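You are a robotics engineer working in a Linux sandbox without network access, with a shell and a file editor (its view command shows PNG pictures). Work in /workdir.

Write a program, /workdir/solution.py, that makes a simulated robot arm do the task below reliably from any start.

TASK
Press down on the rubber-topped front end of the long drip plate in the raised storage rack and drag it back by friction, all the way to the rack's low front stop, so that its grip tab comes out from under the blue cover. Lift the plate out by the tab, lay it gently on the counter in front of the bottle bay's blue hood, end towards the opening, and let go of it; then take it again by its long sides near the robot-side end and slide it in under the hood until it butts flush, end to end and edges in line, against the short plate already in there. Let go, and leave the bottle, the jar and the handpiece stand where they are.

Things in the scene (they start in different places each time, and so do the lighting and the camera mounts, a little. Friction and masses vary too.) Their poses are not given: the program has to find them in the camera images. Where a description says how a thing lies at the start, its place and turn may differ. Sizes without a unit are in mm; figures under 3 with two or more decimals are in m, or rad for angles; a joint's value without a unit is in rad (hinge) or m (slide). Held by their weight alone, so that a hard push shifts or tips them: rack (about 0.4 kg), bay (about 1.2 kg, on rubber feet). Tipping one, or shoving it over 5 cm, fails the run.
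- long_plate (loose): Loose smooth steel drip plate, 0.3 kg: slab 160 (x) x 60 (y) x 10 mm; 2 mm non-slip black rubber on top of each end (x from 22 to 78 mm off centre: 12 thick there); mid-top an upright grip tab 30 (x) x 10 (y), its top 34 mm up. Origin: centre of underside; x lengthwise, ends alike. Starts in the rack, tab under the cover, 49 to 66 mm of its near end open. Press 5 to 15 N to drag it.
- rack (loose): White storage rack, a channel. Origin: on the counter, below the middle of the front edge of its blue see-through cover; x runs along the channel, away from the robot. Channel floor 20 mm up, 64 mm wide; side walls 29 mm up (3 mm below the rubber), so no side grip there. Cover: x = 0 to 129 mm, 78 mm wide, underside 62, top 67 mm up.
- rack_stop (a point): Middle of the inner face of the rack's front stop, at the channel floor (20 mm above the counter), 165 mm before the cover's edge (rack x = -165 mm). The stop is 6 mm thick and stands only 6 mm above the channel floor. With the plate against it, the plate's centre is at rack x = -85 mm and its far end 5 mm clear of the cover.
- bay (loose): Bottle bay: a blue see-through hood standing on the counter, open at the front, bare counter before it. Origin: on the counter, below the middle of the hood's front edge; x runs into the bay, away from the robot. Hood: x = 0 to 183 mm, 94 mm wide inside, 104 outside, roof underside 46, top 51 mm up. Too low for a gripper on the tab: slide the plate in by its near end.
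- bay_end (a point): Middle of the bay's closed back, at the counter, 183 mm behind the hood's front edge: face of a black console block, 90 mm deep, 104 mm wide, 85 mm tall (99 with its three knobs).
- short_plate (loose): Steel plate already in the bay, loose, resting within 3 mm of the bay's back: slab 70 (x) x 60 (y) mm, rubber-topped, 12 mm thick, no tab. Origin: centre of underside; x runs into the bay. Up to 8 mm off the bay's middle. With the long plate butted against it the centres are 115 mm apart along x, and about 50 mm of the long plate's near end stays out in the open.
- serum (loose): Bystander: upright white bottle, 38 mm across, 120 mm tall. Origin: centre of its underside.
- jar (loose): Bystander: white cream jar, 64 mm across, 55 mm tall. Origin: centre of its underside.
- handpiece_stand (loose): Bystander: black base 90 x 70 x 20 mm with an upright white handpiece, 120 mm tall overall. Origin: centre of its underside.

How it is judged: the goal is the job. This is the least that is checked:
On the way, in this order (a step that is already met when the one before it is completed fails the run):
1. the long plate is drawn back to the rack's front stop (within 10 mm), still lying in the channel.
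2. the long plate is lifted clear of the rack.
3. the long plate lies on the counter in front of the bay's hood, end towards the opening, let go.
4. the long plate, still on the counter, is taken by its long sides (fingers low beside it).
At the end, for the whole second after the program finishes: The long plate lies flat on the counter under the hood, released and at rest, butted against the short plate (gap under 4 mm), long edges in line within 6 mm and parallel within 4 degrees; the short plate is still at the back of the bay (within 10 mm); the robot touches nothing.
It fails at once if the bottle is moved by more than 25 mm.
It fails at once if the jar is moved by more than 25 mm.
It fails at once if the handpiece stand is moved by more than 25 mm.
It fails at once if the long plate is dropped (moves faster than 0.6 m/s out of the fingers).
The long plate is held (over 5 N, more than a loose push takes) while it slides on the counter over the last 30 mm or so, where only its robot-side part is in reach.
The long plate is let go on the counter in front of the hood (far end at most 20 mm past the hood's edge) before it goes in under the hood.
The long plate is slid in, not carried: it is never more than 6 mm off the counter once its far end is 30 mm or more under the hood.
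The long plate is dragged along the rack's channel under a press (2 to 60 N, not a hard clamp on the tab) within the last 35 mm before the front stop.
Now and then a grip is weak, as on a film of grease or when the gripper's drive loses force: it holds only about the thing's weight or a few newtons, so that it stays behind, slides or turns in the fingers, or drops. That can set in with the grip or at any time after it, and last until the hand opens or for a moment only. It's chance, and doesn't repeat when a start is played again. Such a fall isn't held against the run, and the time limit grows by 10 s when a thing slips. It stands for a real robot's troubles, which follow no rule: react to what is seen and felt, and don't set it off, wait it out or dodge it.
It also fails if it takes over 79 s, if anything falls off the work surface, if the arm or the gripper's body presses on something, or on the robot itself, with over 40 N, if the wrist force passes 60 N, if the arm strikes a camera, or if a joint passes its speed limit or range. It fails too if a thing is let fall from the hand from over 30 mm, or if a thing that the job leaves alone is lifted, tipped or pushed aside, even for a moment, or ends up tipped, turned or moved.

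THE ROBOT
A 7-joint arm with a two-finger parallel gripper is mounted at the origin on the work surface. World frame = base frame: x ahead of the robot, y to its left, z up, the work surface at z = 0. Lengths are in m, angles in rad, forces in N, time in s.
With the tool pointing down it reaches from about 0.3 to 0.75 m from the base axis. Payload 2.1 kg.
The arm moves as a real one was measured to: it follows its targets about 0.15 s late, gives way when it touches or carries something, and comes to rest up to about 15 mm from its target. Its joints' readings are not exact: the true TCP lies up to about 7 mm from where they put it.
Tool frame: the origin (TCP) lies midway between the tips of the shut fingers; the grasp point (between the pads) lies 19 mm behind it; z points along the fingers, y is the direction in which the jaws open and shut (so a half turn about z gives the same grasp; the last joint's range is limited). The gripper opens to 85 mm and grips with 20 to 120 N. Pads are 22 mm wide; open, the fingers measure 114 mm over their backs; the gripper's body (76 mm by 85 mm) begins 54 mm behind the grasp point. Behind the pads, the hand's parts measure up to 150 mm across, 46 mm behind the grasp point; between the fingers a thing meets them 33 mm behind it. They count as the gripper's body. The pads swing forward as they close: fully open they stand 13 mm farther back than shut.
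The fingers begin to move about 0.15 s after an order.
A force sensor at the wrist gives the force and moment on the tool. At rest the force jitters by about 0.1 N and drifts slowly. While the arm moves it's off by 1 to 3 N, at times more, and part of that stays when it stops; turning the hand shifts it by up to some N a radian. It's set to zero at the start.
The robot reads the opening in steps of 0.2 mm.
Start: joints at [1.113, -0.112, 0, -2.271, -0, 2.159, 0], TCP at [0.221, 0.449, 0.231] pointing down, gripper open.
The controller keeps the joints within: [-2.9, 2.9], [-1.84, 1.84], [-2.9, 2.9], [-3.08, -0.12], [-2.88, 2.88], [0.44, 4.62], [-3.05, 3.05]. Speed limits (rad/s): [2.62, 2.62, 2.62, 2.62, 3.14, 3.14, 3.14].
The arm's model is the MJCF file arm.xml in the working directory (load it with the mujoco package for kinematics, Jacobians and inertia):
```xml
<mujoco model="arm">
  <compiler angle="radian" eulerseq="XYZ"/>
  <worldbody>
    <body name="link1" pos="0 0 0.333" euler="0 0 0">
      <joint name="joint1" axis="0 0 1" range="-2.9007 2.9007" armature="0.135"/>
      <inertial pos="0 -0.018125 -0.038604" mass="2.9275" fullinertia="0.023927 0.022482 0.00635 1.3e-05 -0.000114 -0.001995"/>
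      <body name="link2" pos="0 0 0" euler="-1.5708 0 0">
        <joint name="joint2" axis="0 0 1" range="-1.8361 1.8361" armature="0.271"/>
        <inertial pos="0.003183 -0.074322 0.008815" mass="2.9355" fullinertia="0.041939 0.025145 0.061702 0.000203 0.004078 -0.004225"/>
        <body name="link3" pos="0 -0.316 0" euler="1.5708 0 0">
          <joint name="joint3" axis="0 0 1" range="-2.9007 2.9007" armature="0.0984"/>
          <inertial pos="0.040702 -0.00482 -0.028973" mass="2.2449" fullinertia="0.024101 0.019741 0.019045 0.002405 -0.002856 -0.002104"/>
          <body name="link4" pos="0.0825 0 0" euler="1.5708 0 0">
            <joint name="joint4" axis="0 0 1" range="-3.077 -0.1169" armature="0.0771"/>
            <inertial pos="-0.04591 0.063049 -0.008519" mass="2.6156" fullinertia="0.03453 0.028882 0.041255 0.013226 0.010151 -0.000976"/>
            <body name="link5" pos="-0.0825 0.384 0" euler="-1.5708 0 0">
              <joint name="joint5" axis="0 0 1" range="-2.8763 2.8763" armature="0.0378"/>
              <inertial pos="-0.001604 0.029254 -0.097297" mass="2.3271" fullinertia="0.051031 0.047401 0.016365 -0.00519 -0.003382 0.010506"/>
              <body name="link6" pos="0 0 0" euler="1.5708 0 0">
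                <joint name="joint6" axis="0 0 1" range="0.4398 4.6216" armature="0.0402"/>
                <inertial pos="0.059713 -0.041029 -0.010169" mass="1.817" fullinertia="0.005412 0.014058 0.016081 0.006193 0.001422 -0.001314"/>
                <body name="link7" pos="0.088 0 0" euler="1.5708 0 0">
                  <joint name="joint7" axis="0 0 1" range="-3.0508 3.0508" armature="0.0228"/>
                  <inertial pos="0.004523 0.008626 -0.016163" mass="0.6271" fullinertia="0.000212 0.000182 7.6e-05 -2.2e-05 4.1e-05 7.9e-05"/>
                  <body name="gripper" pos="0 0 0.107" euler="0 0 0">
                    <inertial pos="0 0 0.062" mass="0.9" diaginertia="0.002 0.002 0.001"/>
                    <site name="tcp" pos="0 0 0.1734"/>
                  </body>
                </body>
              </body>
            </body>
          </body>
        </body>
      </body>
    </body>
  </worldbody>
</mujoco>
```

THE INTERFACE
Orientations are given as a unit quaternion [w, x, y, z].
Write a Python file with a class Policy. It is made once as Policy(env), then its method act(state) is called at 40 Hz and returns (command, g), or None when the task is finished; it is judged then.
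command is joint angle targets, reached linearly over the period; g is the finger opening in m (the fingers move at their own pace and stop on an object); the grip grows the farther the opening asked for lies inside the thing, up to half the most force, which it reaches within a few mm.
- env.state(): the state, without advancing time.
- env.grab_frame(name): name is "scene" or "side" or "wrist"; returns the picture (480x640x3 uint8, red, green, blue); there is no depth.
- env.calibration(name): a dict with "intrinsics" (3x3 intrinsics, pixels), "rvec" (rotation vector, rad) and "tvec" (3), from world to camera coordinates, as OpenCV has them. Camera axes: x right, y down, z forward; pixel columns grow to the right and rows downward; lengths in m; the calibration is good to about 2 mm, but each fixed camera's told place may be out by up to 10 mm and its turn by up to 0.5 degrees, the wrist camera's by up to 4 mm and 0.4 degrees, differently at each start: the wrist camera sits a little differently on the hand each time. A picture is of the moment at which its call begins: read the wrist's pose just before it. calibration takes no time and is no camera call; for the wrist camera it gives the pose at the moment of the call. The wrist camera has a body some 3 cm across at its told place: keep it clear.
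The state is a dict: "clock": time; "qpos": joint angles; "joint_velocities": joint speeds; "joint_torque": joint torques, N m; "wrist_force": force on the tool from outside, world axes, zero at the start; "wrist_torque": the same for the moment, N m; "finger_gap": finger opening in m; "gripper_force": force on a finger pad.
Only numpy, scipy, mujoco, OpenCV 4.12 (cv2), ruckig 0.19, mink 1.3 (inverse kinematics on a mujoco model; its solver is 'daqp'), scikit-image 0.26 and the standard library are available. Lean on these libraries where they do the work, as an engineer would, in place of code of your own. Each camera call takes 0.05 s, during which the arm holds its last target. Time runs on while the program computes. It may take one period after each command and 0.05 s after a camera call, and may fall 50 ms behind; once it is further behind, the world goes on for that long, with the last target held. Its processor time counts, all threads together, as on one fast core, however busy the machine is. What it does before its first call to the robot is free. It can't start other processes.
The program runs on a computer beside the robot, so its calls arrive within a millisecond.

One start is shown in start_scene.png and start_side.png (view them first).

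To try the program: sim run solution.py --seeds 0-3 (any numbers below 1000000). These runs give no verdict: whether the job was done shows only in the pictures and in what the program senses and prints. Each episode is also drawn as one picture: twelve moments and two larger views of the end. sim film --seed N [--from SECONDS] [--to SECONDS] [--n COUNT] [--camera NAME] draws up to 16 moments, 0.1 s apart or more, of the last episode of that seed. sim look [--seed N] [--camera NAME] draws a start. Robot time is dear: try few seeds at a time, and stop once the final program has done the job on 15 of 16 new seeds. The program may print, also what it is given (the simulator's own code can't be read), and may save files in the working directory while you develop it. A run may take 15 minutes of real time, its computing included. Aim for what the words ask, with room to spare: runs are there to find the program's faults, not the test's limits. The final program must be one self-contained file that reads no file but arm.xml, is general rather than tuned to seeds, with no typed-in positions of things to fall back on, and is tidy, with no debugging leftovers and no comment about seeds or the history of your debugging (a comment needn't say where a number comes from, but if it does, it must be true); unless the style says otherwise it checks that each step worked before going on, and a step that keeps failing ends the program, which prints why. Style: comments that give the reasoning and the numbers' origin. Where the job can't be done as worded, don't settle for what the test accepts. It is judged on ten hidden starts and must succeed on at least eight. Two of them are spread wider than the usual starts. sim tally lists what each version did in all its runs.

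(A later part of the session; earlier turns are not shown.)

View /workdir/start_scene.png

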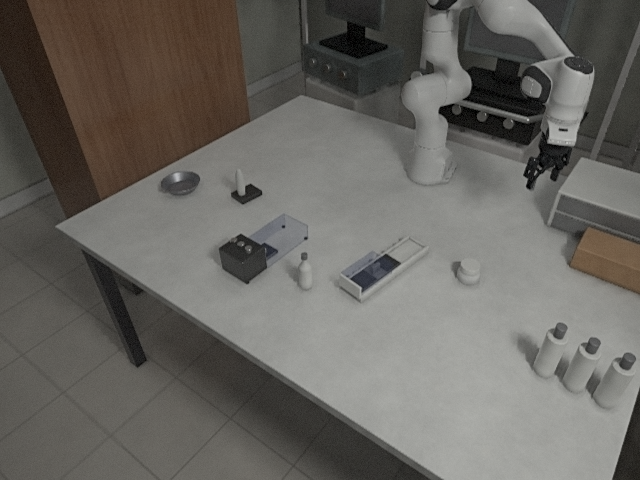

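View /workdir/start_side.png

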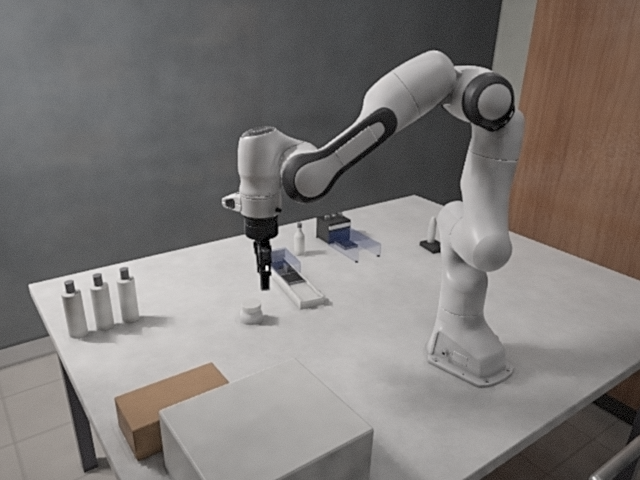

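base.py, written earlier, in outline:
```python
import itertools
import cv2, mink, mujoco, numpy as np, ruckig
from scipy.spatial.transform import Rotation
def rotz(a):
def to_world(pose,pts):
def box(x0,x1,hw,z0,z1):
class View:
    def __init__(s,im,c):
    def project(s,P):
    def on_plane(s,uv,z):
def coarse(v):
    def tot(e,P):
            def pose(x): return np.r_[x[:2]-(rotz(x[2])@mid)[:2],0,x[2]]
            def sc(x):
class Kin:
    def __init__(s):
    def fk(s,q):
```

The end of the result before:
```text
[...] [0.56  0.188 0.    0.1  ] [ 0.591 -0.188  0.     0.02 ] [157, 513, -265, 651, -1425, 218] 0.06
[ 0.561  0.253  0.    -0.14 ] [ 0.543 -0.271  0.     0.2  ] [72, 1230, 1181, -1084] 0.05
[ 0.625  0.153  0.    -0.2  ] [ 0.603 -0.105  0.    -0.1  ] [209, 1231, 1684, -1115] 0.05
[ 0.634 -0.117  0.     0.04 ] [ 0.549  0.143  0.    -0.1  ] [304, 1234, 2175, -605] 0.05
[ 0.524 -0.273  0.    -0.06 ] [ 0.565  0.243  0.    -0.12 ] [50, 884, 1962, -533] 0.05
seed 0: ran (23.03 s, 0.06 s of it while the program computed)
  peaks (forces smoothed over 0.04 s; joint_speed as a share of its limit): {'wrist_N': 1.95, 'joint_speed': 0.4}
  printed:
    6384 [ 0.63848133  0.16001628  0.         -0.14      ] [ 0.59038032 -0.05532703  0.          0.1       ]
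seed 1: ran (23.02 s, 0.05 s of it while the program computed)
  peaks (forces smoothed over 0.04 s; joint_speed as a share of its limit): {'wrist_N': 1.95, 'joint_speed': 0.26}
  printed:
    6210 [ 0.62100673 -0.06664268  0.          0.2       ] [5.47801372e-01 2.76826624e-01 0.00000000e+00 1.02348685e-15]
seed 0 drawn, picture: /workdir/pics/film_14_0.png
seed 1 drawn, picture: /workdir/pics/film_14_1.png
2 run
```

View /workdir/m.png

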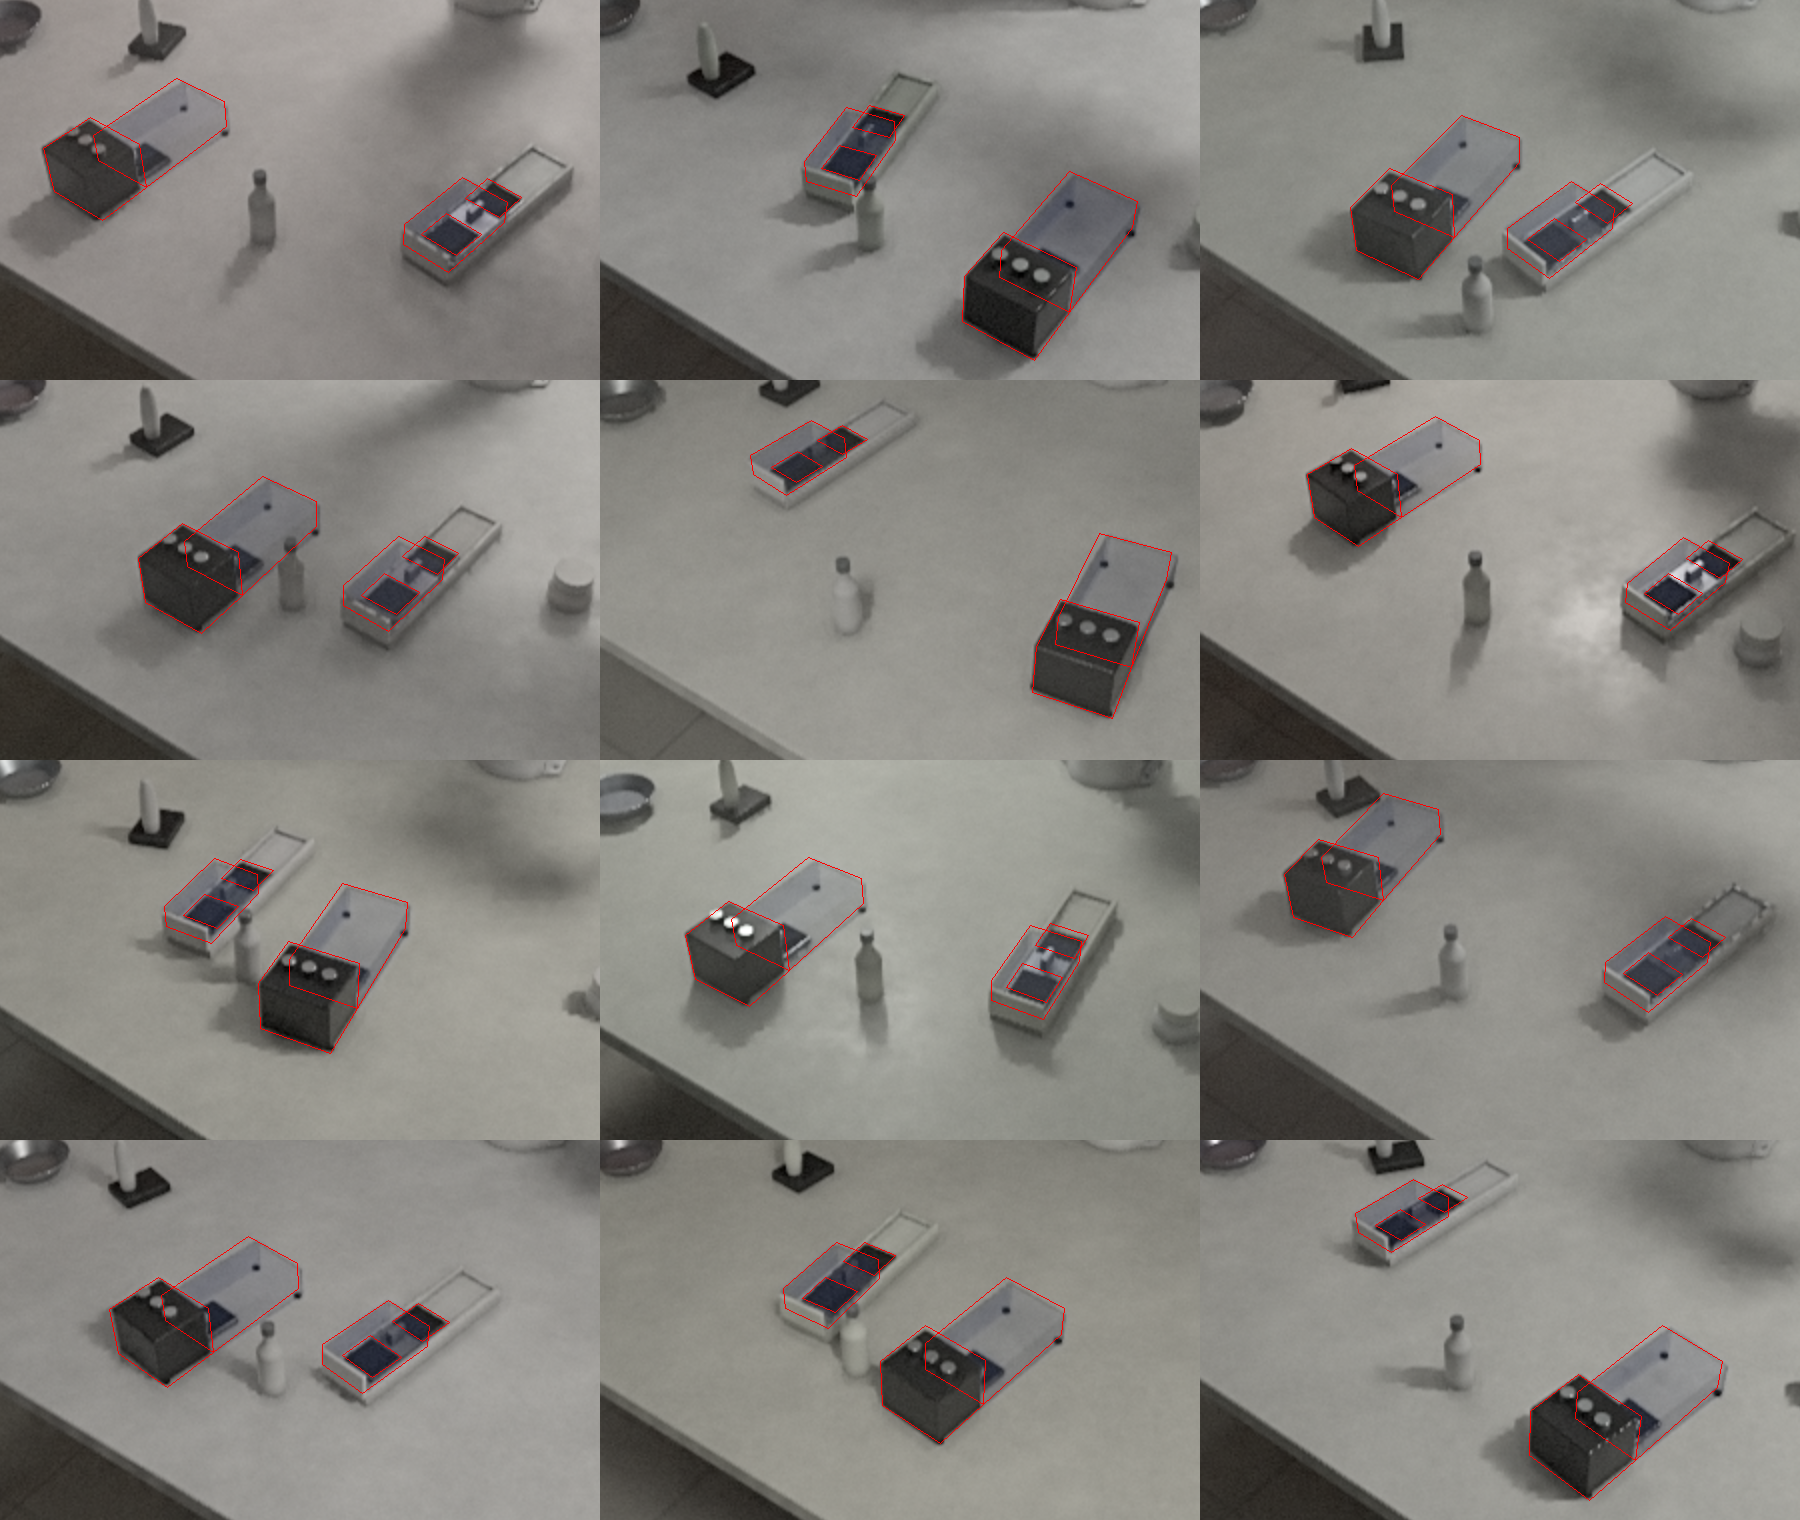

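```bash
cd /workdir; python -c "import matplotlib; print('mpl')"; cat > v2.py <<'E'
from base import *
import pickle,glob
np.set_printoptions(precision=1,suppress=True,linewidth=200)
T=[];k=Kin()
for f in sorted(glob.glob('d/p1*.pkl')):
    log,fr=pickle.load(open(f,'rb')); T+=[x[0][...,::-1] for x in fr]
for i,l in enumerate(log):
    if i%8==0 or (i>480 and i%4==0):
        p,R=k.fk(l['qpos']); print('%.2f'%l['clock'],l['ref'][:3]*1e3,(p-l['ref'][:3])*1e3,(l['qpos']-l['cmd'])*1e3,l['wrist_force'],'%.1f %.1f'%(l['finger_gap']*1e3,l['gripper_force']))
cv2.imwrite('m.png',np.vstack([np.hstack(T[i:i+3]) for i in range(0,12,3)]))
E
python v2.py
```

View /workdir/m.png

```text
0.00 [220.9 448.4 229.9] [0. 0. 0.] [-0.   2.   0.   2.9  0.  -3.7 -0. ] [0. 0. 0.] 85.3 0.0
0.31 [222.8 446.1 229.7] [-1.8  2.3 -0.1] [ 5.3  6.1 -0.   7.4  0.  -4.5  0.6] [ 0.  -0.1  0. ] 85.0 0.0
0.51 [233.7 432.1 228.9] [-11.5  15.   -0.1] [34.6 27.3  0.  31.5  0.  -9.3  4.9] [-0.9  0.7  0. ] 85.0 0.0
0.71 [258.2 400.4 227. ] [-21.8  33.4  -2.6] [ 75.1  66.   -1.4  69.    0.  -18.2  18. ] [-1.5  0.7  0.1] 85.0 0.0
0.91 [296.9 350.5 224.1] [-30.9  49.1  -2.9] [122.6  83.7  -7.4  87.2   0.  -28.8  33.3] [-0.7  0.6 -0.7] 85.0 0.0
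1.11 [347.3 285.6 220.2] [-39.8  58.   -0.4] [166.6  58.5 -15.1  66.8   0.  -39.9  42.5] [-0.1  1.2 -0.2] 85.0 0.0
1.31 [404.6 211.8 215.8] [-46.9  61.2   1.9] [189.4  -0.1 -21.4  12.6   0.  -43.6  41.8] [-1.4  0.8 -0.4] 85.0 0.0
1.51 [463.  136.5 211.3] [-52.1  58.4   4.2] [178.9 -77.8 -24.6 -67.9   0.  -25.   24.2] [ 1.3  0.2 -0.5] 85.0 0.0
1.71 [516.6  67.4 207.2] [-54.5  51.    6.4] [ 145.1 -137.5  -25.4 -140.9   -0.     6.5   -0.4] [ 1.  -0.3 -0.1] 85.0 0.0
1.91 [560.1  11.4 203.9] [-46.4  41.    6.4] [ 106.5 -139.   -25.4 -158.5    0.    29.8  -16.1] [ 1.3 -1.2  0.3] 85.0 0.0
2.11 [590.1 -27.3 201.6] [-30.8  26.4   2.1] [  70.5 -104.5  -25.4 -139.2    0.    54.2  -27.6] [ 1.2 -0.9  0.1] 85.0 0.0
2.31 [605.8 -47.5 200.3] [-14.   10.8  -1.7] [ 40.9 -60.5 -24.  -96.9   0.   66.3 -36.4] [ 1.3 -0.7  0.4] 85.0 0.0
2.51 [610.2 -53.2 200. ] [-3.   0.1 -3.1] [ 20.3 -23.3 -20.  -48.3   0.   51.2 -34. ] [ 0.8 -1.4 -0.5] 85.0 0.0
2.71 [610.3 -53.3 200. ] [ 1.2 -2.  -3.2] [ 14.2  -8.  -16.8 -25.8   0.   39.9 -26.1] [ 0.9 -0.7 -0.1] 85.0 0.0
2.91 [610.3 -53.3 200. ] [ 1.2 -1.  -3. ] [ 14.2  -7.7 -15.2 -24.3   0.   37.5 -23. ] [ 0.8 -0.8  0. ] 85.0 0.0
3.11 [610.3 -53.3 200. ] [ 1.1 -1.1 -3. ] [ 14.   -7.7 -15.2 -24.3   0.   37.4 -23. ] [ 1.  -0.4  0. ] 85.0 0.0
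3.31 [610.3 -53.3 200. ] [ 1.1 -1.1 -3. ] [ 13.9  -7.7 -15.2 -24.3   0.   37.3 -22.9] [ 0.9 -0.6 -0.3] 85.0 0.0
3.56 [610.5 -53.3 199.5] [ 1.  -1.1 -2.5] [ 13.9  -8.7 -15.2 -24.4   0.   36.4 -23. ] [ 0.8 -0.6  0. ] 85.0 0.0
3.76 [613.7 -53.  189.6] [-2.4 -1.5  7. ] [ 12.9 -28.5 -15.2 -26.8   0.   18.4 -23.9] [ 0.9 -0.7  0.3] 85.0 0.0
3.96 [621.6 -52.2 165.9] [-12.2  -1.6  21.2] [ 10.5 -63.3 -14.4 -35.3   0.  -23.3 -25.4] [ 0.6 -0.4  0.6] 85.0 0.0
4.16 [631.1 -51.2 137.2] [-18.6  -1.4  25. ] [  7.8 -76.6 -12.1 -42.7   0.  -46.7 -25.9] [ 0.8 -1.8  0.2] 85.0 0.0
4.36 [638.  -50.6 116.5] [-15.9  -1.4  14.6] [  5.9 -54.6  -9.7 -40.1   0.  -30.  -25.4] [ 0.9 -0.6 -0.8] 85.0 0.0
4.56 [640.1 -50.3 110.1] [-10.   -1.4   0.7] [  5.2 -17.5  -8.2 -22.1   0.  -11.7 -24.3] [ 1.3 -0.1 -1. ] 85.0 0.0
4.76 [640.1 -50.3 110. ] [-6.3 -1.5 -3. ] [  5.2  -2.7  -7.9  -9.4   0.   -8.4 -23.8] [ 0.9 -0.8 -0.4] 85.0 0.0
4.96 [640.1 -50.3 110. ] [-5.1 -1.6 -1.9] [  5.2  -2.7  -7.9  -6.7   0.   -8.4 -23.6] [ 0.7 -0.6 -0.1] 85.0 0.0
5.16 [640.1 -50.3 110. ] [-5.1 -1.6 -1.9] [  5.2  -2.7  -8.   -6.7   0.   -8.4 -23.6] [ 0.5 -0.7 -0.3] 85.0 0.0
5.36 [640.1 -50.3 110. ] [-5.1 -1.6 -1.9] [  5.2  -2.7  -7.9  -6.7   0.   -8.4 -23.6] [ 0.7 -0.6  0.1] 85.0 0.0
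5.61 [638.9 -50.5 110.4] [-3.9 -1.5 -2.3] [  5.6   1.2  -7.9  -1.8   0.   -9.5 -23.3] [ 0.8 -0.6  0. ] 85.0 0.0
5.81 [624.7 -51.9 115.6] [10.4 -0.1 -7.5] [  9.6  47.1  -7.9  56.4   0.  -21.7 -19.2] [ 0.8 -0.4 -0.2] 85.0 0.0
6.01 [594.3 -54.9 126.8] [ 34.2   1.9 -18. ] [ 16.3 129.1  -7.9 153.1  -0.  -42.1  -9.9] [ 1.9 -0.1 -0.3] 85.0 0.0
6.21 [559.8 -58.4 139.3] [ 40.    1.2 -19.8] [ 17.2 154.5  -7.9 178.7   0.  -55.6   1.8] [ 0.8 -1.1 -0.1] 85.0 0.0
6.41 [536.7 -60.7 147.8] [ 26.    0.6 -11.6] [ 14.5 108.7  -7.9 127.2  -0.  -55.2  10.6] [ 0.5 -0.8  0.1] 85.0 0.0
6.61 [530.7 -61.3 150. ] [ 5.8  0.4 -3.8] [ 10.2  40.7  -7.9  51.9   0.  -43.1  12.9] [-0.  -0.7  0. ] 85.0 0.0
6.81 [530.7 -61.3 150. ] [-1.2  0.7 -1.9] [  9.2  15.2  -7.9  21.3  -0.  -31.6  12.9] [ 0.6 -0.9  0.1] 85.0 0.0
7.01 [530.7 -61.3 150. ] [-1.1  0.7 -2.3] [  9.2  15.1  -7.9  19.5   0.  -28.2  13. ] [ 0.9 -0.7  0. ] 85.0 0.0
7.21 [530.7 -61.3 150. ] [-1.   0.7 -2.3] [  9.2  15.2  -7.9  19.5   0.  -27.9  13. ] [ 0.7 -0.7 -0. ] 85.0 0.0
7.41 [530.7 -61.3 150. ] [-1.   0.7 -2.3] [  9.2  15.1  -7.9  19.5   0.  -27.9  12.9] [ 0.7 -0.7 -0. ] 85.0 0.0
7.66 [530.9 -60.4 150.2] [-1.3 -0.2 -2.5] [  7.5  15.   -7.9  18.8   0.  -27.2  10.3] [ 0.9 -0.4 -0.1] 85.0 0.0
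7.86 [533.5 -51.8 152.1] [-3.8 -8.6 -4.4] [ -9.   13.8  -7.4  11.3   0.  -20.8 -15.4] [ 0.9 -1.   0.1] 85.0 0.0
8.06 [539.9 -30.5 156.8] [ -8.7 -21.8  -8.8] [-42.6   8.6   0.9  -9.2   0.   -3.2 -74.7] [ 0.8 -1.3 -0.5] 85.0 0.0
8.26 [550.    2.9 164.2] [-11.1 -30.5 -11.2] [ -62.9   -4.6    6.2  -36.8    0.    23.  -114. ] [ 1.4 -1.5 -0.2] 85.0 0.0
8.46 [562.4  44.1 173.2] [-10.9 -34.6  -9.7] [ -71.   -29.3    9.6  -72.1    0.    58.1 -131.4] [ 0.3 -1.1  0.2] 85.0 0.0
8.66 [575.1  86.5 182.6] [-11.9 -34.3  -7.8] [ -68.6  -52.2   11.3 -101.5    0.    78.8 -131. ] [ 0.7 -2.2 -0.8] 85.0 0.0
8.86 [586.2 123.5 190.7] [-10.9 -28.8  -6.7] [ -56.9  -57.3   12.  -106.8    0.    81.4 -113.8] [ 0.4 -0.8 -0.8] 85.0 0.0
9.06 [594.1 149.7 196.5] [ -7.8 -19.3  -5.5] [-40.3 -48.9  12.  -92.2   0.   74.1 -85.7] [ 0.3 -0.9  0.3] 85.0 0.0
9.26 [598.  162.8 199.4] [-3.8 -8.6 -3.8] [-24.2 -32.4  12.  -63.9  -0.   59.6 -54.3] [ 1.1 -0.6  0.3] 85.0 0.0
9.46 [598.9 165.6 200. ] [-0.2 -0.9 -2.7] [-13.6 -15.8  12.  -36.3   0.   45.1 -30.6] [ 1.  -0.8  0.2] 85.0 0.0
9.66 [598.9 165.6 200. ] [ 1.   0.2 -2.7] [-12.3  -9.6  12.  -26.7   0.   39.1 -24. ] [ 0.9 -1.2 -0. ] 85.0 0.0
9.86 [598.9 165.6 200. ] [ 0.9  0.2 -2.7] [-12.3  -9.5  12.  -26.4   0.   38.3 -23.2] [ 0.6 -1.2 -0.1] 85.0 0.0
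10.06 [598.9 165.6 200. ] [ 0.9  0.2 -2.7] [-12.3  -9.5  12.  -26.4   0.   38.3 -23.1] [ 1.1 -1.   0.1] 85.0 0.0
10.26 [598.9 165.6 200. ] [ 0.9  0.2 -2.7] [-12.3  -9.5  12.  -26.4   0.   38.3 -23. ] [ 0.7 -1.1  0.1] 85.0 0.0
10.51 [598.5 165.6 198.4] [ 1.3  0.1 -1.1] [-12.5 -10.3  12.  -23.2   0.   34.2 -23.3] [ 0.9 -1.1  0.1] 85.0 0.0
10.71 [595.5 166.1 184.8] [ 4.  -0.3 11.1] [-14.5 -15.4  12.    3.4   0.    0.4 -25. ] [ 0.9 -1.2  0.8] 85.0 0.0
10.91 [589.8 166.9 158.7] [ 4.6 -1.9 23.5] [-17.4 -15.7  12.   43.8   0.  -64.1 -27.5] [ 2.  -1.4  0.6] 85.0 0.0
11.11 [583.7 167.7 130.9] [ 2.1 -2.4 22.5] [-17.2 -12.8  12.   51.5   0.  -89.  -27.5] [ 1.  -1.4 -0.2] 85.0 0.0
11.31 [579.9 168.3 113.6] [-0.2 -1.8 10.6] [-15.5  -2.8  12.   33.9  -0.  -63.2 -26. ] [ 0.7 -1.3 -0.4] 85.0 0.0
11.51 [579.1 168.4 110. ] [-2.2 -1.4 -0.8] [-14.    8.8  12.   17.4   0.  -32.6 -24.3] [ 0.9 -0.9 -1. ] 85.0 0.0
11.71 [579.1 168.4 110. ] [-1.9 -1.2 -2.1] [-13.8  10.1  12.   14.6   0.  -25.4 -23.9] [ 1.  -0.9  0.2] 85.0 0.0
11.91 [579.1 168.4 110. ] [-1.8 -1.2 -2.1] [-13.8  10.1  12.   14.6   0.  -24.9 -23.8] [ 0.9 -1.   0.2] 85.0 0.0
12.11 [579.1 168.4 110. ] [-1.8 -1.2 -2.1] [-13.8  10.1  12.   14.6   0.  -24.9 -23.8] [ 1.1 -1.   0. ] 85.0 0.0
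12.31 [579.1 168.4 110. ] [-1.8 -1.2 -2.1] [-13.8  10.1  12.   14.6  -0.  -24.9 -23.8] [ 0.9 -0.9  0.1] 85.0 0.0
12.46 [579.1 168.4 110. ] [-1.8 -1.2 -2.1] [-13.8  10.   12.   14.5   0.  -24.9 -23.8] [ 0.9 -0.8 -0. ] 85.0 0.0
12.56 [579.3 168.4 110. ] [-2.1 -1.2 -2.1] [-13.7   9.4  12.   13.6   0.  -24.5 -23.7] [ 1.  -0.9 -0.1] 82.7 0.0
12.66 [580.  168.4 110. ] [-2.7 -1.2 -2.1] [-13.4   7.7  12.   10.9  -0.  -23.5 -23.4] [ 1.3 -0.8  0.3] 69.3 0.0
12.76 [581.2 168.4 110. ] [-3.9 -1.2 -2.1] [-12.8   4.7  12.    6.3   0.  -21.6 -22.8] [ 1.  -0.9  0.2] 54.9 0.0
12.86 [582.9 168.4 110. ] [-5.4 -1.1 -2. ] [-12.    0.5  12.   -0.4   0.  -18.5 -22. ] [ 1.  -0.9 -0.1] 39.6 0.0
12.96 [585.1 168.4 110. ] [-7.2 -1.  -1.9] [-11.1  -4.8  12.   -8.7  -0.  -14.5 -21.1] [ 1.1 -1.   0.2] 23.7 0.0
13.06 [587.5 168.4 110. ] [-9.2 -1.1 -1.8] [-10.  -10.9  11.7 -18.1   0.   -9.7 -20. ] [ 1.  -0.9 -0.1] 8.0 0.0
13.16 [590.  168.4 110. ] [-10.8  -1.3  -1.1] [ -8.9 -17.1  10.9 -26.4   0.   -5.8 -18.9] [ 0.9 -1.   0. ] 0.0 0.0
13.26 [592.5 168.4 110. ] [-11.1  -1.4  -0.1] [ -7.7 -21.7   9.8 -31.4   0.   -2.2 -17.8] [ 0.7 -1.  -0. ] 0.0 0.0
13.36 [594.7 168.4 110. ] [-10.6  -1.3   0.3] [ -6.7 -23.    8.8 -32.8   0.    1.  -16.8] [ 0.8 -0.9  0. ] 0.0 0.0
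13.46 [596.5 168.4 110. ] [-9.7 -1.1  0.1] [ -6.  -21.3   8.  -31.7  -0.    3.7 -16. ] [ 0.7 -0.7  0.3] 0.0 0.0
13.56 [597.9 168.4 110. ] [-8.4 -0.9 -0.5] [ -5.4 -18.    7.3 -28.6  -0.    5.7 -15.4] [ 0.7 -1.   0. ] 0.0 0.0
13.66 [598.7 168.4 110. ] [-6.9 -0.6 -0.9] [ -5.  -14.4   6.7 -24.6  -0.    6.9 -15. ] [ 1.  -1.2 -0.1] 0.0 0.0
13.76 [599.  168.4 110. ] [-5.5 -0.4 -1.1] [ -4.9 -11.2   6.3 -20.7  -0.    7.4 -14.9] [ 1.  -0.9 -0.1] 0.0 0.0
13.86 [599.1 168.4 110. ] [-4.5 -0.2 -1.2] [ -4.9  -9.    6.1 -17.6   0.    7.5 -14.9] [ 0.7 -1.   0. ] 0.0 0.0
13.96 [599.1 168.4 110. ] [-4.1 -0.1 -1.3] [ -4.8  -7.9   6.  -16.2   0.    7.5 -14.9] [ 0.5 -0.8  0.4] 0.0 0.0
14.06 [599.1 168.4 110. ] [-4.  -0.1 -1.3] [ -4.8  -7.8   6.  -16.    0.    7.5 -14.9] [ 0.7 -0.8  0.1] 0.0 0.0
14.16 [599.1 168.4 110. ] [-4.  -0.1 -1.2] [ -4.8  -7.8   6.  -15.9   0.    7.5 -14.8] [ 0.8 -0.9  0.2] 0.0 0.0
14.26 [599.1 168.4 110. ] [-4.  -0.1 -1.2] [ -4.9  -7.8   6.  -15.9   0.    7.5 -14.9] [ 0.7 -0.9  0.1] 0.0 0.0
14.36 [599.1 168.4 110. ] [-4.  -0.1 -1.2] [ -4.8  -7.8   6.  -15.9   0.    7.5 -14.9] [ 0.6 -0.9  0. ] 0.0 0.0
14.46 [579.1 168.4 110. ] [16.  -0.1 -1.2] [-13.8  42.3   6.   62.9   0.  -21.2 -23.8] [ 0.8 -0.9  0.1] 0.0 0.0
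14.56 [579.1 168.4 110. ] [14.8 -0.2 -2. ] [-13.4  41.7   6.   60.3   0.  -21.2 -23.8] [ 2.5 -1.2  1.1] 0.0 0.0
14.66 [579.1 168.4 110. ] [ 7.2 -0.3 -5.7] [-10.3  35.5   6.   42.4   0.  -21.3 -23.6] [ 0.2 -1.  -0.6] 0.0 0.0
14.76 [579.1 168.4 110. ] [ 2.7  0.1 -6.8] [ -7.6  29.7   6.   31.1   0.  -21.3 -22.6] [ 0.6 -0.8 -0.4] 0.0 0.0
14.86 [579.1 168.4 110. ] [ 2.3  0.1 -5.5] [ -7.3  25.7   6.   28.4   0.  -21.3 -22.6] [ 0.8 -1.3 -0.1] 0.0 0.0
14.96 [579.1 168.4 110. ] [ 2.6  0.2 -4.4] [ -7.3  23.6   6.   28.    0.  -21.3 -22.6] [ 0.9 -0.9  0.2] 0.0 0.0
15.06 [579.1 168.4 110. ] [ 2.5  0.2 -4.3] [ -7.3  23.3   6.   27.8   0.  -21.3 -22.6] [ 0.9 -0.6 -0. ] 0.0 0.0
15.16 [579.1 168.4 110. ] [ 2.2  0.1 -4.6] [ -7.3  23.3   6.   27.2   0.  -21.2 -22.6] [ 0.8 -0.8 -0.1] 0.0 0.0
15.26 [579.1 168.4 110. ] [ 2.1  0.1 -4.6] [ -7.3  23.3   6.   27.    0.  -21.3 -22.6] [ 0.8 -0.9  0. ] 0.0 0.0
15.36 [579.1 168.4 110. ] [ 2.1  0.1 -4.6] [ -7.3  23.3   6.   27.    0.  -21.3 -22.6] [ 0.9 -1.   0. ] 0.0 0.0
15.46 [579.1 168.4 110. ] [ 2.1  0.1 -4.6] [ -7.3  23.3   6.   27.   -0.  -21.3 -22.6] [ 1.  -0.9  0.2] 0.0 0.0
15.56 [579.1 168.4 110. ] [ 2.1  0.1 -4.6] [ -7.3  23.3   6.   26.9   0.  -21.2 -22.6] [ 0.8 -1.3  0.1] 0.0 0.0
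15.66 [579.1 168.7 110. ] [ 2.1 -0.2 -4.6] [ -7.7  23.1   6.   26.7   0.  -21.1 -23. ] [ 1.  -1.1 -0.2] 0.0 0.0
15.76 [579.1 169.3 110. ] [ 2.1 -0.9 -4.6] [ -8.8  22.6   6.   25.9   0.  -20.9 -24.1] [ 1.2 -1.   0. ] 0.0 0.0
15.86 [579.1 170.5 110. ] [ 2.1 -2.1 -4.6] [-10.7  21.7   6.   24.5   0.  -20.4 -26. ] [ 0.9 -1.  -0. ] 0.0 0.0
15.96 [579.1 172.3 110. ] [ 2.1 -3.6 -4.6] [-13.1  20.5   6.   22.6   0.  -19.7 -28.4] [ 1.  -1.1 -0.1] 0.0 0.0
16.06 [579.1 174.4 110. ] [ 1.8 -4.7 -4.6] [-14.8  18.9   6.   20.1   0.  -18.8 -30.2] [ 1.3 -1.2 -0.1] 0.0 0.0
16.16 [579.1 176.8 110. ] [ 1.3 -5.3 -4.6] [-15.4  17.1   6.   17.3  -0.  -17.8 -30.9] [ 1.  -1.  -0.1] 0.0 0.0
16.26 [579.1 179.3 110. ] [ 0.5 -5.4 -4.6] [-15.2  15.1   6.   14.3   0.  -16.7 -31.1] [ 1.  -1.1 -0. ] 0.0 0.0
16.36 [579.1 181.8 110. ] [-0.2 -5.4 -4.6] [-14.9  13.2   6.   11.3   0.  -15.6 -30.9] [ 1.  -1.2 -0. ] 0.0 0.0
16.46 [579.1 184.  110. ] [-0.9 -5.3 -4.6] [-14.3  11.5   6.    8.6   0.  -14.6 -30.3] [ 1.  -1.2  0.1] 0.0 0.0
16.56 [579.1 185.8 110. ] [-1.6 -4.9 -4.6] [-13.4  10.1   6.    6.4   0.  -13.8 -29.4] [ 0.9 -1.1 -0.1] 0.0 0.0
16.66 [579.1 187.2 110. ] [-2.2 -4.3 -4.6] [-12.2   9.    6.    4.7  -0.  -13.2 -28.2] [ 0.9 -0.9  0.1] 0.0 0.0
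16.76 [579.1 188.  110. ] [-2.7 -3.6 -4.6] [-10.8   8.4   6.    3.7   0.  -12.9 -26.7] [ 0.8 -0.7 -0.1] 0.0 0.0
16.86 [579.1 188.3 110. ] [-3.  -3.  -4.6] [ -9.6   8.1   6.    3.4   0.  -12.7 -25.4] [ 1.1 -1.   0. ] 0.0 0.0
16.96 [579.1 188.4 110. ] [-3.  -2.5 -4.5] [ -8.8   8.1   6.    3.6   0.  -12.7 -24.5] [ 0.9 -1.1 -0.1] 0.0 0.0
17.06 [579.1 188.4 110. ] [-3.  -2.3 -4.4] [ -8.6   8.1   6.    3.8   0.  -12.7 -24.2] [ 1.1 -1.   0.1] 0.0 0.0
17.16 [579.1 188.4 110. ] [-2.9 -2.3 -4.4] [ -8.6   8.1   6.    3.8   0.  -12.7 -24.2] [ 0.9 -1.2  0.1] 0.0 0.0
17.26 [579.1 188.4 110. ] [-2.9 -2.3 -4.4] [ -8.6   8.1   6.    3.8   0.  -12.7 -24.1] [ 1.1 -1.1  0.1] 0.0 0.0
17.36 [579.1 188.4 110. ] [-2.9 -2.3 -4.4] [ -8.6   8.    6.    3.8  -0.  -12.7 -24.1] [ 0.9 -1.3 -0. ] 0.0 0.0
17.46 [579.1 188.4 110. ] [-2.9 -2.3 -4.4] [ -8.6   8.1   6.    3.8   0.  -12.7 -24.1] [ 1.  -1.  -0.1] 0.0 0.0
17.56 [579.1 168.4 110. ] [-2.9 17.7 -4.4] [ 22.9  23.3   6.   27.6   0.  -21.3   7.4] [ 0.9 -1.3 -0.1] 0.0 0.0
17.66 [579.1 168.4 110. ] [-2.3 15.6 -4.4] [ 21.5  23.3   4.1  27.6   0.  -21.2   7.4] [-0.1  2.1  0.1] 0.0 0.0
17.76 [579.1 168.4 110. ] [ 0.8  5.1 -4.5] [  9.   23.3  -1.2  27.4  -0.  -21.3   7.4] [ 0.8 -1.6 -0.3] 0.0 0.0
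17.86 [579.1 168.4 110. ] [ 2.8 -1.8 -4.5] [ -2.2  23.3  -1.9  27.3   0.  -21.2   7.4] [ 1.4 -1.8 -0.3] 0.0 0.0
17.96 [579.1 168.4 110. ] [ 2.8 -1.8 -4.5] [ -3.   23.3  -1.   27.2   0.  -21.3   7.4] [ 0.9 -0.8  0.2] 0.0 0.0
18.06 [579.1 168.4 110. ] [ 2.4 -0.5 -4.6] [ -2.5  23.3   0.6  27.2  -0.  -21.3   7.4] [ 1.  -0.8 -0.1] 0.0 0.0
18.16 [579.1 168.4 110. ] [ 2.3 -0.2 -4.6] [ -2.3  23.3   0.8  27.2  -0.  -21.3   7.4] [ 1.  -1.   0.1] 0.0 0.0
18.26 [579.1 168.4 110. ] [ 2.3 -0.2 -4.6] [ -2.3  23.3   0.9  27.2   0.  -21.3   7.4] [ 1.1 -1.1  0.1] 0.0 0.0
18.36 [579.1 168.4 110. ] [ 2.3 -0.2 -4.6] [ -2.3  23.3   0.9  27.2   0.  -21.3   7.4] [ 1.  -1.   0.1] 0.0 0.0
18.46 [579.1 168.4 110. ] [ 2.3 -0.2 -4.6] [ -2.3  23.3   0.9  27.2   0.  -21.3   7.4] [ 1. -1.  0.] 0.0 0.0
18.56 [579.1 168.4 110. ] [ 2.3 -0.2 -4.6] [ -2.3  23.3   0.9  27.1   0.  -21.3   7.4] [ 0.8 -1.   0.1] 0.0 0.0
18.66 [579.1 168.4 110. ] [ 2.3 -0.2 -4.6] [ -2.3  23.3   0.9  27.1   0.  -21.2   7.4] [ 1.2 -0.9 -0.2] 0.0 0.0
18.76 [579.1 168.4 110.3] [ 2.3 -0.2 -4.8] [ -2.3  23.7   0.9  27.   -0.  -20.7   7.4] [ 0.9 -0.9  0.1] 0.0 0.0
18.86 [579.1 168.4 111. ] [ 2.3 -0.2 -5.5] [ -2.3  24.9   0.9  26.7   0.  -19.2   7.4] [ 1.  -0.8  0.2] 0.0 0.0
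18.96 [579.1 168.4 112.2] [ 2.3 -0.2 -6.7] [ -2.3  26.8   0.9  26.2   0.  -16.7   7.4] [ 1.  -1.1  0. ] 0.0 0.0
19.06 [579.1 168.4 113.9] [ 2.5 -0.1 -7.9] [ -2.3  28.8   0.9  25.4   0.  -13.1   7.4] [ 0.9 -1.2  0.1] 0.0 0.0
19.16 [579.1 168.4 116. ] [ 2.9 -0.  -8.9] [-2.3 30.4  0.9 24.3  0.  -8.6  7.4] [ 0.7 -1.  -0. ] 0.0 0.0
19.26 [579.1 168.4 118.4] [ 3.6  0.2 -9.4] [-2.3 31.2  0.9 23.1  0.  -3.5  7.4] [ 0.6 -0.9 -0.2] 0.0 0.0
19.36 [579.1 168.4 121. ] [ 4.4  0.4 -9.6] [-2.3 31.4  0.9 21.8  0.   1.9  7.4] [ 0.5 -1.2 -0.8] 0.0 0.0
19.46 [579.1 168.4 123.4] [ 5.3  0.7 -9.6] [-2.3 31.1  0.8 20.4  0.   7.2  7.4] [ 0.7 -0.8 -0. ] 0.0 0.0
19.56 [579.1 168.4 125.6] [ 6.1  0.9 -9.3] [-2.3 30.5  0.9 19.2  0.  11.9  7.4] [ 1.2 -1.   0.1] 0.0 0.0
19.66 [579.1 168.4 127.5] [ 7.   1.1 -8.7] [-2.3 29.4  0.9 18.1 -0.  15.8  7.4] [ 0.7 -0.5  0.1] 0.0 0.0
19.76 [579.1 168.4 128.8] [ 7.7  1.4 -8. ] [-2.3 28.1  0.9 17.4  0.  18.6  7.4] [ 0.9 -1.  -0.1] 0.0 0.0
19.86 [579.1 168.4 129.6] [ 8.2  1.5 -7.1] [-2.3 26.6  0.8 16.9 -0.  20.4  7.4] [ 0.8 -1.1  0. ] 0.0 0.0
19.96 [579.1 168.4 129.9] [ 8.5  1.6 -6.3] [-2.3 25.2  0.8 16.6  0.  21.1  7.4] [ 0.9 -0.9  0.3] 0.0 0.0
20.06 [579.1 168.4 130. ] [ 8.7  1.7 -5.8] [-2.3 24.2  0.9 16.3  0.  21.2  7.4] [ 1.1 -1.   0. ] 0.0 0.0
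20.16 [579.1 168.4 130. ] [ 8.7  1.6 -5.6] [-2.3 23.8  0.9 16.1 -0.  21.3  7.4] [ 1.1 -0.8  0. ] 0.0 0.0
20.26 [579.1 168.4 130. ] [ 8.6  1.6 -5.7] [-2.3 23.8  0.9 16.   0.  21.3  7.4] [ 1.  -0.7  0.1] 0.0 0.0
20.36 [579.1 168.4 130. ] [ 8.5  1.6 -5.8] [-2.3 23.8  0.9 15.9  0.  21.3  7.4] [ 0.9 -0.7  0. ] 0.0 0.0
20.46 [579.1 168.4 130. ] [ 8.5  1.6 -5.8] [-2.3 23.8  0.9 15.9  0.  21.2  7.4] [ 1.  -0.9 -0. ] 0.0 0.0
20.56 [579.1 168.4 130. ] [ 8.5  1.6 -5.8] [-2.3 23.8  0.9 15.9  0.  21.3  7.4] [ 1.  -0.9  0. ] 0.0 0.0
20.66 [579.1 168.4 110. ] [ 8.5  1.6 14.2] [ -2.3  -8.1   0.8  26.4   0.  -21.3   7.4] [ 0.9 -0.8 -0.1] 0.0 0.0
20.76 [579.1 168.4 110. ] [ 6.5  1.  12.3] [ -2.3  -7.8   0.9  22.2   0.  -21.3   7.4] [ 1.5 -0.8  1.6] 0.0 0.0
20.86 [579.1 168.4 110. ] [-0.9 -1.1  3. ] [ -2.3  -1.8   0.9   9.    0.  -21.3   7.4] [ 0.5 -1.4 -0.6] 0.0 0.0
20.96 [579.1 168.4 110. ] [-3.5 -1.9 -2.9] [ -2.3   6.3   0.8   6.2   0.  -19.8   7.4] [ 1.1 -1.1 -0.7] 0.0 0.0
21.06 [579.1 168.4 110. ] [-3.4 -1.8 -3.6] [ -2.3   7.7   0.9   6.2   0.  -18.2   7.4] [ 0.9 -1.1  0.5] 0.0 0.0
21.16 [579.1 168.4 110. ] [-3.1 -1.8 -3.5] [ -2.3   7.7   0.8   6.2   0.  -17.    7.4] [ 1.  -1.   0.1] 0.0 0.0
21.26 [579.1 168.4 110. ] [-3.  -1.7 -3.5] [ -2.3   7.7   0.9   6.2   0.  -16.9   7.4] [ 1.  -1.   0.1] 0.0 0.0
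21.36 [579.1 168.4 110. ] [-3.  -1.7 -3.5] [ -2.3   7.7   0.9   6.2   0.  -16.9   7.4] [ 1.  -0.9  0.3] 0.0 0.0
21.46 [579.1 168.4 110. ] [-3.  -1.7 -3.5] [ -2.3   7.7   0.9   6.2   0.  -16.8   7.4] [ 1.  -0.7  0.1] 0.0 0.0
21.56 [579.1 168.4 110. ] [-3.  -1.7 -3.5] [ -2.3   7.7   0.9   6.2  -0.  -16.8   7.4] [ 0.9 -0.8  0.3] 0.0 0.0
21.66 [579.1 168.4 110. ] [-3.  -1.7 -3.5] [ -2.3   7.7   0.9   6.2   0.  -16.8   7.4] [ 0.9 -0.8  0.1] 0.0 0.0
Traceback (most recent call last):
  File "<string>", line 1, in <module>
    import matplotlib; print('mpl')
    ^^^^^^^^^^^^^^^^^
ModuleNotFoundError: No module named 'matplotlib'
```

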